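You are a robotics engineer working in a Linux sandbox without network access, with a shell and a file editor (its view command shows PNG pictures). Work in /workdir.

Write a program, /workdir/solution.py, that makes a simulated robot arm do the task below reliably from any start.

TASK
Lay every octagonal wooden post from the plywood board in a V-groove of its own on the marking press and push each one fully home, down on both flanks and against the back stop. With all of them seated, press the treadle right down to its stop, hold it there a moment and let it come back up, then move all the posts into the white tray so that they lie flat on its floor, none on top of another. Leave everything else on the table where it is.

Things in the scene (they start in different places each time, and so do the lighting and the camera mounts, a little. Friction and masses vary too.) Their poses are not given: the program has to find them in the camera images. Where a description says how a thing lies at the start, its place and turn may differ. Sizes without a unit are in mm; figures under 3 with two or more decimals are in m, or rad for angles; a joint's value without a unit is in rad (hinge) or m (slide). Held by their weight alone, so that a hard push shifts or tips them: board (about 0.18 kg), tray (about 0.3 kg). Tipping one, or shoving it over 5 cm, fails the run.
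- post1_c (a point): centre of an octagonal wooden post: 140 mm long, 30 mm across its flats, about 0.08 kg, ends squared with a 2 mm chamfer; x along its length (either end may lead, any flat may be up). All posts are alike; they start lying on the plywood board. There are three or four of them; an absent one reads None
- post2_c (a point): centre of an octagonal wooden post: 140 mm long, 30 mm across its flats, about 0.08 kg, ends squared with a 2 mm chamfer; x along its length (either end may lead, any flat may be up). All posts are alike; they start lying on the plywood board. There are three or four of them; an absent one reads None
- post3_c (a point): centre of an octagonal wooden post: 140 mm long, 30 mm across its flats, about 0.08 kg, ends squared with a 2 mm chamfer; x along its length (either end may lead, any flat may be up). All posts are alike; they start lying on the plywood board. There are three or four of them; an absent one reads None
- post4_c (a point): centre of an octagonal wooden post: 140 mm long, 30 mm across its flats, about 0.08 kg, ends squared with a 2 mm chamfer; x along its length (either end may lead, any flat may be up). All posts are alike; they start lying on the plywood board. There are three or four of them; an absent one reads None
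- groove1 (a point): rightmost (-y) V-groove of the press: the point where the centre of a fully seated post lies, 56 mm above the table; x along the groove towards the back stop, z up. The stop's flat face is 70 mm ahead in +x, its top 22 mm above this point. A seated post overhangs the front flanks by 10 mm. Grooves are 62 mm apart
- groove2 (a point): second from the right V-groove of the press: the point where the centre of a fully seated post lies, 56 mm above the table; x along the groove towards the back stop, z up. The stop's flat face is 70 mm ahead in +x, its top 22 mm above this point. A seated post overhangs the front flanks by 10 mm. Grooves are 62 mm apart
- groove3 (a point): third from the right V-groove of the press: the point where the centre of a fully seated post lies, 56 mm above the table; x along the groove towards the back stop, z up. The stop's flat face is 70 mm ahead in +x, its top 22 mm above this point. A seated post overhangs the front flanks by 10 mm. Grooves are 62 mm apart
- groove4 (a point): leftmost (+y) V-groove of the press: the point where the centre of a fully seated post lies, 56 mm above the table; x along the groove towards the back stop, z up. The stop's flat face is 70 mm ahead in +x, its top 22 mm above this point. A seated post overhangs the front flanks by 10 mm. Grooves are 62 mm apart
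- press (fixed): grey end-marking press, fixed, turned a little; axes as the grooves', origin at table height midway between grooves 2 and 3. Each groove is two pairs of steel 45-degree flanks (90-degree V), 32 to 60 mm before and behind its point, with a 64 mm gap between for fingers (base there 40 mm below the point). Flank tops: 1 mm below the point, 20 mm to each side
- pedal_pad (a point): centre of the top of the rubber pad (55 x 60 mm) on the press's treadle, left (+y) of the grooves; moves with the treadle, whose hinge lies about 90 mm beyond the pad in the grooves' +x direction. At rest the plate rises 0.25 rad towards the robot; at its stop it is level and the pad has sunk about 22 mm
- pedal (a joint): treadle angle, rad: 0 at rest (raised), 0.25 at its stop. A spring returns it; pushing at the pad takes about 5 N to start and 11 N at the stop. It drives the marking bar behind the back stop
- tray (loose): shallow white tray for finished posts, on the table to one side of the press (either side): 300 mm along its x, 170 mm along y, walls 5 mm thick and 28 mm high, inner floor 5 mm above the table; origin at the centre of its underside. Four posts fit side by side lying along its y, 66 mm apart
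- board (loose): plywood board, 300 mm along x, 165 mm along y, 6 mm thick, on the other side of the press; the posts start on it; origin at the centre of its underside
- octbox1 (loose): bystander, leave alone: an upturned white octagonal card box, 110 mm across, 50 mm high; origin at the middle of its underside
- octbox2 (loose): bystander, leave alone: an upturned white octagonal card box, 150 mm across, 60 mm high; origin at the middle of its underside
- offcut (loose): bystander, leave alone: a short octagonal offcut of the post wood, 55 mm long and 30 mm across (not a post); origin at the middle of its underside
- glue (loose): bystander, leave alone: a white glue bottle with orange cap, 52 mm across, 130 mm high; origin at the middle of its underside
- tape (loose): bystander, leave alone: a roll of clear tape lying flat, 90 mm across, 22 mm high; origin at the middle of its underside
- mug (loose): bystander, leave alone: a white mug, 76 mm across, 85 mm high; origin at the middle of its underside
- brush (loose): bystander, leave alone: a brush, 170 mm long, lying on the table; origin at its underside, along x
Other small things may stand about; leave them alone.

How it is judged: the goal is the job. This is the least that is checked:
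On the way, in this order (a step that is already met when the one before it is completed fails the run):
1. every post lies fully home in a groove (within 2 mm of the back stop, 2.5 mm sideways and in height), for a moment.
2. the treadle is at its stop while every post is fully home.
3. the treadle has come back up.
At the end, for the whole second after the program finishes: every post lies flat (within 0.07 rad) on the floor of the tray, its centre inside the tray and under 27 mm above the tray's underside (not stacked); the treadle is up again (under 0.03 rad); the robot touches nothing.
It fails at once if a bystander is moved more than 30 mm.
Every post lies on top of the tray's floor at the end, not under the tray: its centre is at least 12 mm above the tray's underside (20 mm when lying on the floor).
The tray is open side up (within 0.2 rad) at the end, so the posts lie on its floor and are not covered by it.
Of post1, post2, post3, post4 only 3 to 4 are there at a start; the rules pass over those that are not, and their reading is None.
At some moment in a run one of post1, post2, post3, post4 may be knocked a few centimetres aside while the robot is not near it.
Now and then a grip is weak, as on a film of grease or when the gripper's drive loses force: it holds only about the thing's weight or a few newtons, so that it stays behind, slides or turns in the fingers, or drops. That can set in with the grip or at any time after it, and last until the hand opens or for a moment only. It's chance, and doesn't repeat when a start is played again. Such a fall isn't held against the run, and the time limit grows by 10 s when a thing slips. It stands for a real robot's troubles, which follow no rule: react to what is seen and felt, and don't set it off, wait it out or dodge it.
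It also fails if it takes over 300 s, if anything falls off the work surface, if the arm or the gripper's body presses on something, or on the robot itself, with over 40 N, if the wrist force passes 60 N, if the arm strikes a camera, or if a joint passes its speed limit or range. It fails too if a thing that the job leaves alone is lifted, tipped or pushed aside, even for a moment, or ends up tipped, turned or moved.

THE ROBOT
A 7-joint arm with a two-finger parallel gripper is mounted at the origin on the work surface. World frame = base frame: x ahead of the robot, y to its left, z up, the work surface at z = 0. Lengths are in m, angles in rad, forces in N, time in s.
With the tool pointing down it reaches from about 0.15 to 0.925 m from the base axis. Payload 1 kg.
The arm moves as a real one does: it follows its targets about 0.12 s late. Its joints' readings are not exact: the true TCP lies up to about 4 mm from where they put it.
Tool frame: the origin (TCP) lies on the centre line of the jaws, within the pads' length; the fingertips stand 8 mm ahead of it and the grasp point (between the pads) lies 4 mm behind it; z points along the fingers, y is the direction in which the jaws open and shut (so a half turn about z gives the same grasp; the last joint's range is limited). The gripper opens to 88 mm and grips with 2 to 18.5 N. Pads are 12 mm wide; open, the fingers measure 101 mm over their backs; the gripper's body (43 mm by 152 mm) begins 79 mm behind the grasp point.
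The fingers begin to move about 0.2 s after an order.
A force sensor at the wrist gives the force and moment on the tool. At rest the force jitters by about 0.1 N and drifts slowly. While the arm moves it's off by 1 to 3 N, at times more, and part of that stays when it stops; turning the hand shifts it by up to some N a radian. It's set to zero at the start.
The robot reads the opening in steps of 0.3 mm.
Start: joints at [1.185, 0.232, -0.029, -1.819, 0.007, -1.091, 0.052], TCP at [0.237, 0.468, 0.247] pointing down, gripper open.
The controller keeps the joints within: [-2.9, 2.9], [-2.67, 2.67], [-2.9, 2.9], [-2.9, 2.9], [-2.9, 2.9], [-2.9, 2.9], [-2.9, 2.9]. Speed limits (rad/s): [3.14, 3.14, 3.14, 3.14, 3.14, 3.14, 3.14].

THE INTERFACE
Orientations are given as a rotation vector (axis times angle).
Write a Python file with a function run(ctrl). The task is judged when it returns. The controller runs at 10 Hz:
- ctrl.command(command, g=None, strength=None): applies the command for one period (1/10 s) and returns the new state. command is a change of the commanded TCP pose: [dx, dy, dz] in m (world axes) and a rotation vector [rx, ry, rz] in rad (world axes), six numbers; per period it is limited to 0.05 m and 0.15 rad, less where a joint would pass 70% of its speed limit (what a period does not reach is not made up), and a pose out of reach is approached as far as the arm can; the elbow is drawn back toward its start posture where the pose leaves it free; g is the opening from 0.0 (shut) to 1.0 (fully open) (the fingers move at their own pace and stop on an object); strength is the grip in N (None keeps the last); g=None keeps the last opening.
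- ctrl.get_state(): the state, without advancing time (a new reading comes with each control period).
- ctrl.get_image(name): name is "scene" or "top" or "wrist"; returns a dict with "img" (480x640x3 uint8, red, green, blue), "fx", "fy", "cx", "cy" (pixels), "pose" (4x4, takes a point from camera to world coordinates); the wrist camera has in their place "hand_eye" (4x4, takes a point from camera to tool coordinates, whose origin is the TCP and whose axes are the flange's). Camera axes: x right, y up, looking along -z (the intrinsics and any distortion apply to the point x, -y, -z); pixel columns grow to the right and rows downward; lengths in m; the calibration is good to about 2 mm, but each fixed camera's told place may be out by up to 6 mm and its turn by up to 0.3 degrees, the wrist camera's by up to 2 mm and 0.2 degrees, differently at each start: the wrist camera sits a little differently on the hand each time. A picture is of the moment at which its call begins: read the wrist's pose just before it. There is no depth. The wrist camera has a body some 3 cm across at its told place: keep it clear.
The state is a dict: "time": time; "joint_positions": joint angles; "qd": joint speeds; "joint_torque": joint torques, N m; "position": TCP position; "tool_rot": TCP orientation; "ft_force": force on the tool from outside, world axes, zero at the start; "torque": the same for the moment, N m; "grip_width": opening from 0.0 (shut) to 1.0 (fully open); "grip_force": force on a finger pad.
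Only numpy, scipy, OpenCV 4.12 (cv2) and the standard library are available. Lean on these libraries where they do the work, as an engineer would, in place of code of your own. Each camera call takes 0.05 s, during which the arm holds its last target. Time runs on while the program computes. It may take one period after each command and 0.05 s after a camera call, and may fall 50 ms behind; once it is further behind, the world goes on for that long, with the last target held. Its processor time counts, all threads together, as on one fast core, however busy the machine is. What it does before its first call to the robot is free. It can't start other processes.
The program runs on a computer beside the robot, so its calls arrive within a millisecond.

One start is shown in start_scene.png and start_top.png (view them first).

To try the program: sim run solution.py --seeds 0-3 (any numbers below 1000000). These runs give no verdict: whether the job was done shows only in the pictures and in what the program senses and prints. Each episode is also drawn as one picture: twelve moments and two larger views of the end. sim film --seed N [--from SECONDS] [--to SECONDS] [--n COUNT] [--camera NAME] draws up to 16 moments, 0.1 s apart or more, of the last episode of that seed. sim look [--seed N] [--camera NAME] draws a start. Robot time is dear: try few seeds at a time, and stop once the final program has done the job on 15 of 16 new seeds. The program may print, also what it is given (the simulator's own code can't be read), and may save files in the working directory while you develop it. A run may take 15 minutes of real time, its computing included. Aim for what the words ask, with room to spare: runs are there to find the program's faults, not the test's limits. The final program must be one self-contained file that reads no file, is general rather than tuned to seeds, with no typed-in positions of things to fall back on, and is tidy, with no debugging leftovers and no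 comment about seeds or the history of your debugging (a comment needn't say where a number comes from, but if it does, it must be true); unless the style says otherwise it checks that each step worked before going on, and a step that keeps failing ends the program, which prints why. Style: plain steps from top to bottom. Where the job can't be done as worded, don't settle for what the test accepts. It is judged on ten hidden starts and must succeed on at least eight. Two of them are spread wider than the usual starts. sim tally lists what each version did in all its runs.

View /workdir/start_scene.png

View /workdir/start_top.png

```bash
cd /workdir; ls -la; sim --help; nproc; python3 -c "import cv2,scipy,numpy;print(cv2.__version__,scipy.__version__,numpy.__version__)"; python3 -c "import matplotlib"
```

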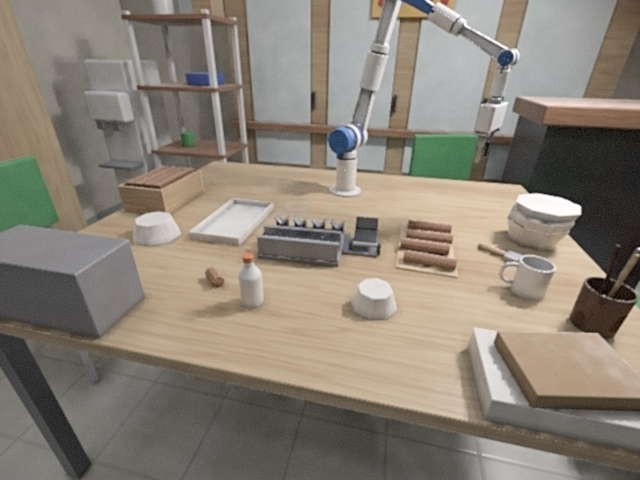

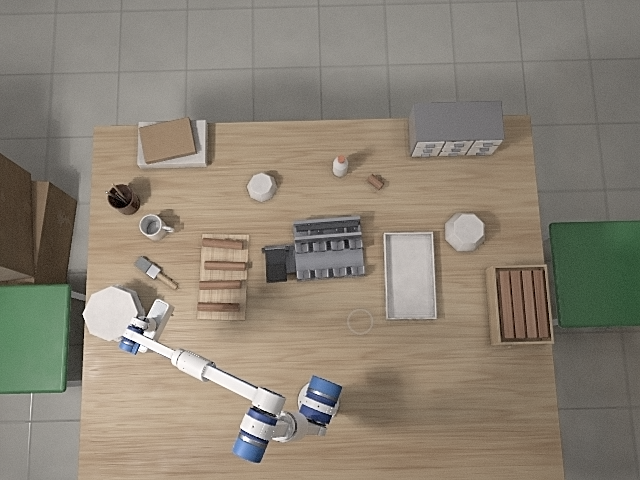

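```text
total 868
drwxr-xr-x  3 agent agent   4096 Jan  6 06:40 .
drwxr-xr-x 23 root  root    4096 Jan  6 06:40 ..
drwxr-xr-x  2 agent agent   4096 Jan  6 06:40 pics
-rw-r--r--  1 agent agent 434034 Jan  1  1970 start_scene.png
-rw-r--r--  1 agent agent 438518 Jan  1  1970 start_top.png
usage: sim [-h] {run,look,film,tally} ...

positional arguments:
  {run,look,film,tally}

options:
  -h, --help            show this help message and exit
4
4.12.0 1.16.1 2.3.5
Traceback (most recent call last):
  File "<string>", line 1, in <module>
    import matplotlib
ModuleNotFoundError: No module named 'matplotlib'
```

```bash
cd /workdir; for c in run look film tally; do sim $c --help; done; sim look --seed 1 --camera top; sim look --seed 1 --camera wrist; ls pics
```

```text
usage: sim run [-h] [--seeds SEEDS] [--film] program

positional arguments:
  program

options:
  -h, --help     show this help message and exit
  --seeds SEEDS
  --film
usage: sim look [-h] [--seed SEED] [--camera CAMERA]

options:
  -h, --help       show this help message and exit
  --seed SEED
  --camera CAMERA
usage: sim film [-h] [--seed SEED] [--from START] [--to STOP] [--n N]
                [--camera CAMERA]

options:
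  -h, --help       show this help message and exit
  --seed SEED
  --from START
  --to STOP
  --n N
  --camera CAMERA
usage: sim tally [-h] [program]

positional arguments:
  program

options:
  -h, --help  show this help message and exit
picture: /workdir/pics/look_1.png
picture: /workdir/pics/look_2.png
look_1.png
look_2.png
```

```bash
cd /workdir; for s in 2 3 4 5 6 7 8 9; do sim look --seed $s --camera top; done; python3 -c "
import cv2,numpy as np
a=[cv2.imread(f'pics/look_{i}.png') for i in [1,3,4,5,6,7,8,9,10]]
print(a[0].shape)
cv2.imwrite('m.png',np.vstack([np.hstack(a[i:i+3]) for i in (0,3,6)]))"
```

View /workdir/m.png

View /workdir/pics/look_2.png

```text
picture: /workdir/pics/look_3.png
picture: /workdir/pics/look_4.png
picture: /workdir/pics/look_5.png
picture: /workdir/pics/look_6.png
picture: /workdir/pics/look_7.png
picture: /workdir/pics/look_8.png
picture: /workdir/pics/look_9.png
picture: /workdir/pics/look_10.png
(480, 640, 3)
```

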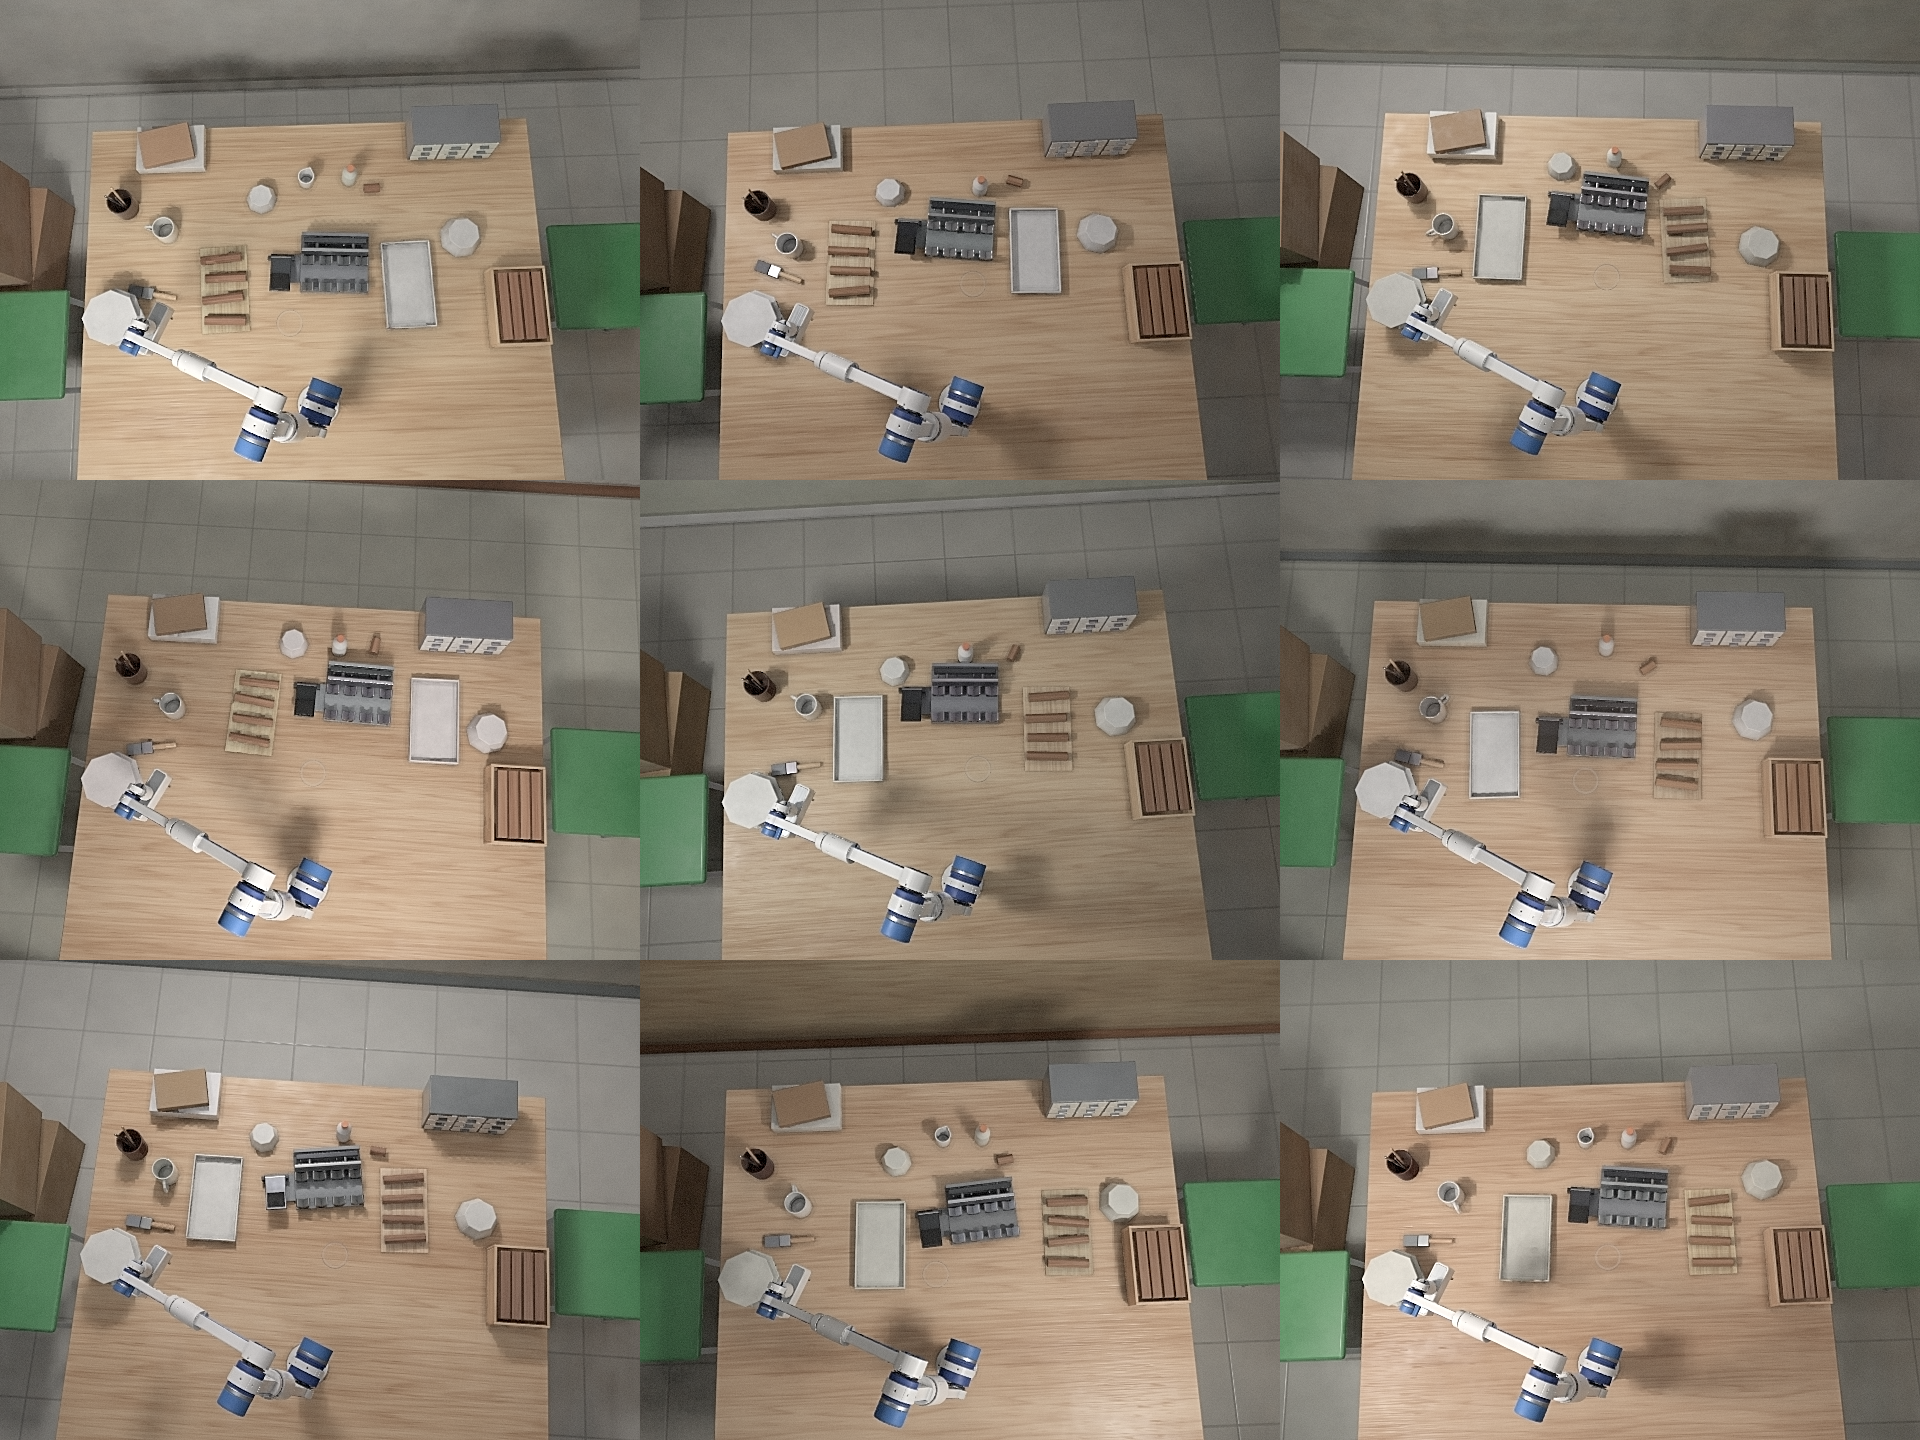

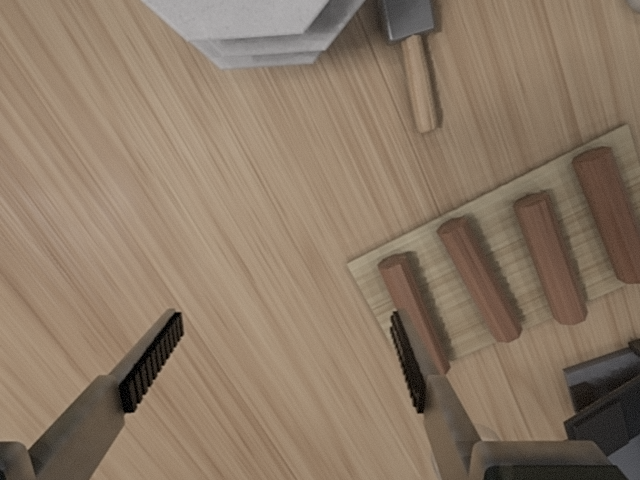

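```bash
mkdir -p /workdir/d; cd /workdir; cat > ex0.py <<'E'
import numpy as np, cv2, pickle
np.set_printoptions(precision=4,suppress=True,linewidth=150)
def run(ctrl):
    s=ctrl.get_state(); print(s)
    o={}
    for n in ("top","scene","wrist"):
        d=ctrl.get_image(n); o[n]=d; print(n,{k:v for k,v in d.items() if k!='img'})
    pickle.dump(o,open('d/ex0.pkl','wb'))
E
sim run ex0.py --seeds 1; ls d
```

```text
seed 1: ran (1.45 s)
  peaks (forces smoothed over 0.04 s; joint_speed as a share of its limit): {'wrist_N': 0.01, 'joint_speed': 0.0}
  printed:
    {'time': 0.0, 'joint_positions': array([ 1.1855,  0.2315, -0.0286, -1.8194,  0.0076, -1.0908,  0.0521]), 'qd': array([-0.0012, -0.0003,  0.0014,  0.0017,  0.0011, -0.0002,  0.0002]), 'joint_torque': array([ -0.0246, -13.1325,  -0.3406,   6.6422,  -0.1985,   0.0354,   0.0272]), 'position': array([0.2371, 0.4684, 0.2465]), 'tool_rot': array([-2.6765, -1.6447,  0.0003]), 'ft_force': array([0., 0., 0.]), 'torque': array([ 0.0049, -0.0112,  0.0033]), 'grip_force': 0.0, 'grip_width': 1.0014185201997277}
    top {'fx': 646.0938352894232, 'fy': 646.0938352894232, 'cx': 312.64924250085903, 'cy': 237.3396459054773, 'pose': array([[-0.0306,  0.9766, -0.213 ,  0.0791],
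           [-0.9995, -0.0319, -0.0028,  0.0085],
           [-0.0096,  0.2128,  0.977 ,  2.2306],
           [ 0.    ,  0.    ,  0.    ,  1.    ]])}
    scene {'fx': 328.582501347458, 'fy': 328.582501347458, 'cx': 318.8278890682714, 'cy': 232.8559714396062, 'pose': array([[-0.1791, -0.463 ,  0.8681,  1.3706],
           [ 0.9838, -0.0919,  0.154 ,  0.1653],
           [ 0.0084,  0.8816,  0.472 ,  0.5035],
           [ 0.    ,  0.    ,  0.    ,  1.    ]])}
    wrist {'fx': 385.6264897657512, 'fy': 385.6264897657512, 'cx': 322.1851201998627, 'cy': 240.56561997584234, 'hand_eye': array([[-0.0005,  0.9519,  0.3063,  0.0823],
           [ 1.    ,  0.0004,  0.0003,  0.0142],
           [ 0.0002,  0.3063, -0.9519, -0.1401],
           [ 0.    ,  0.    ,  0.    ,  1.    ]])}
1 run
ex0.pkl
```

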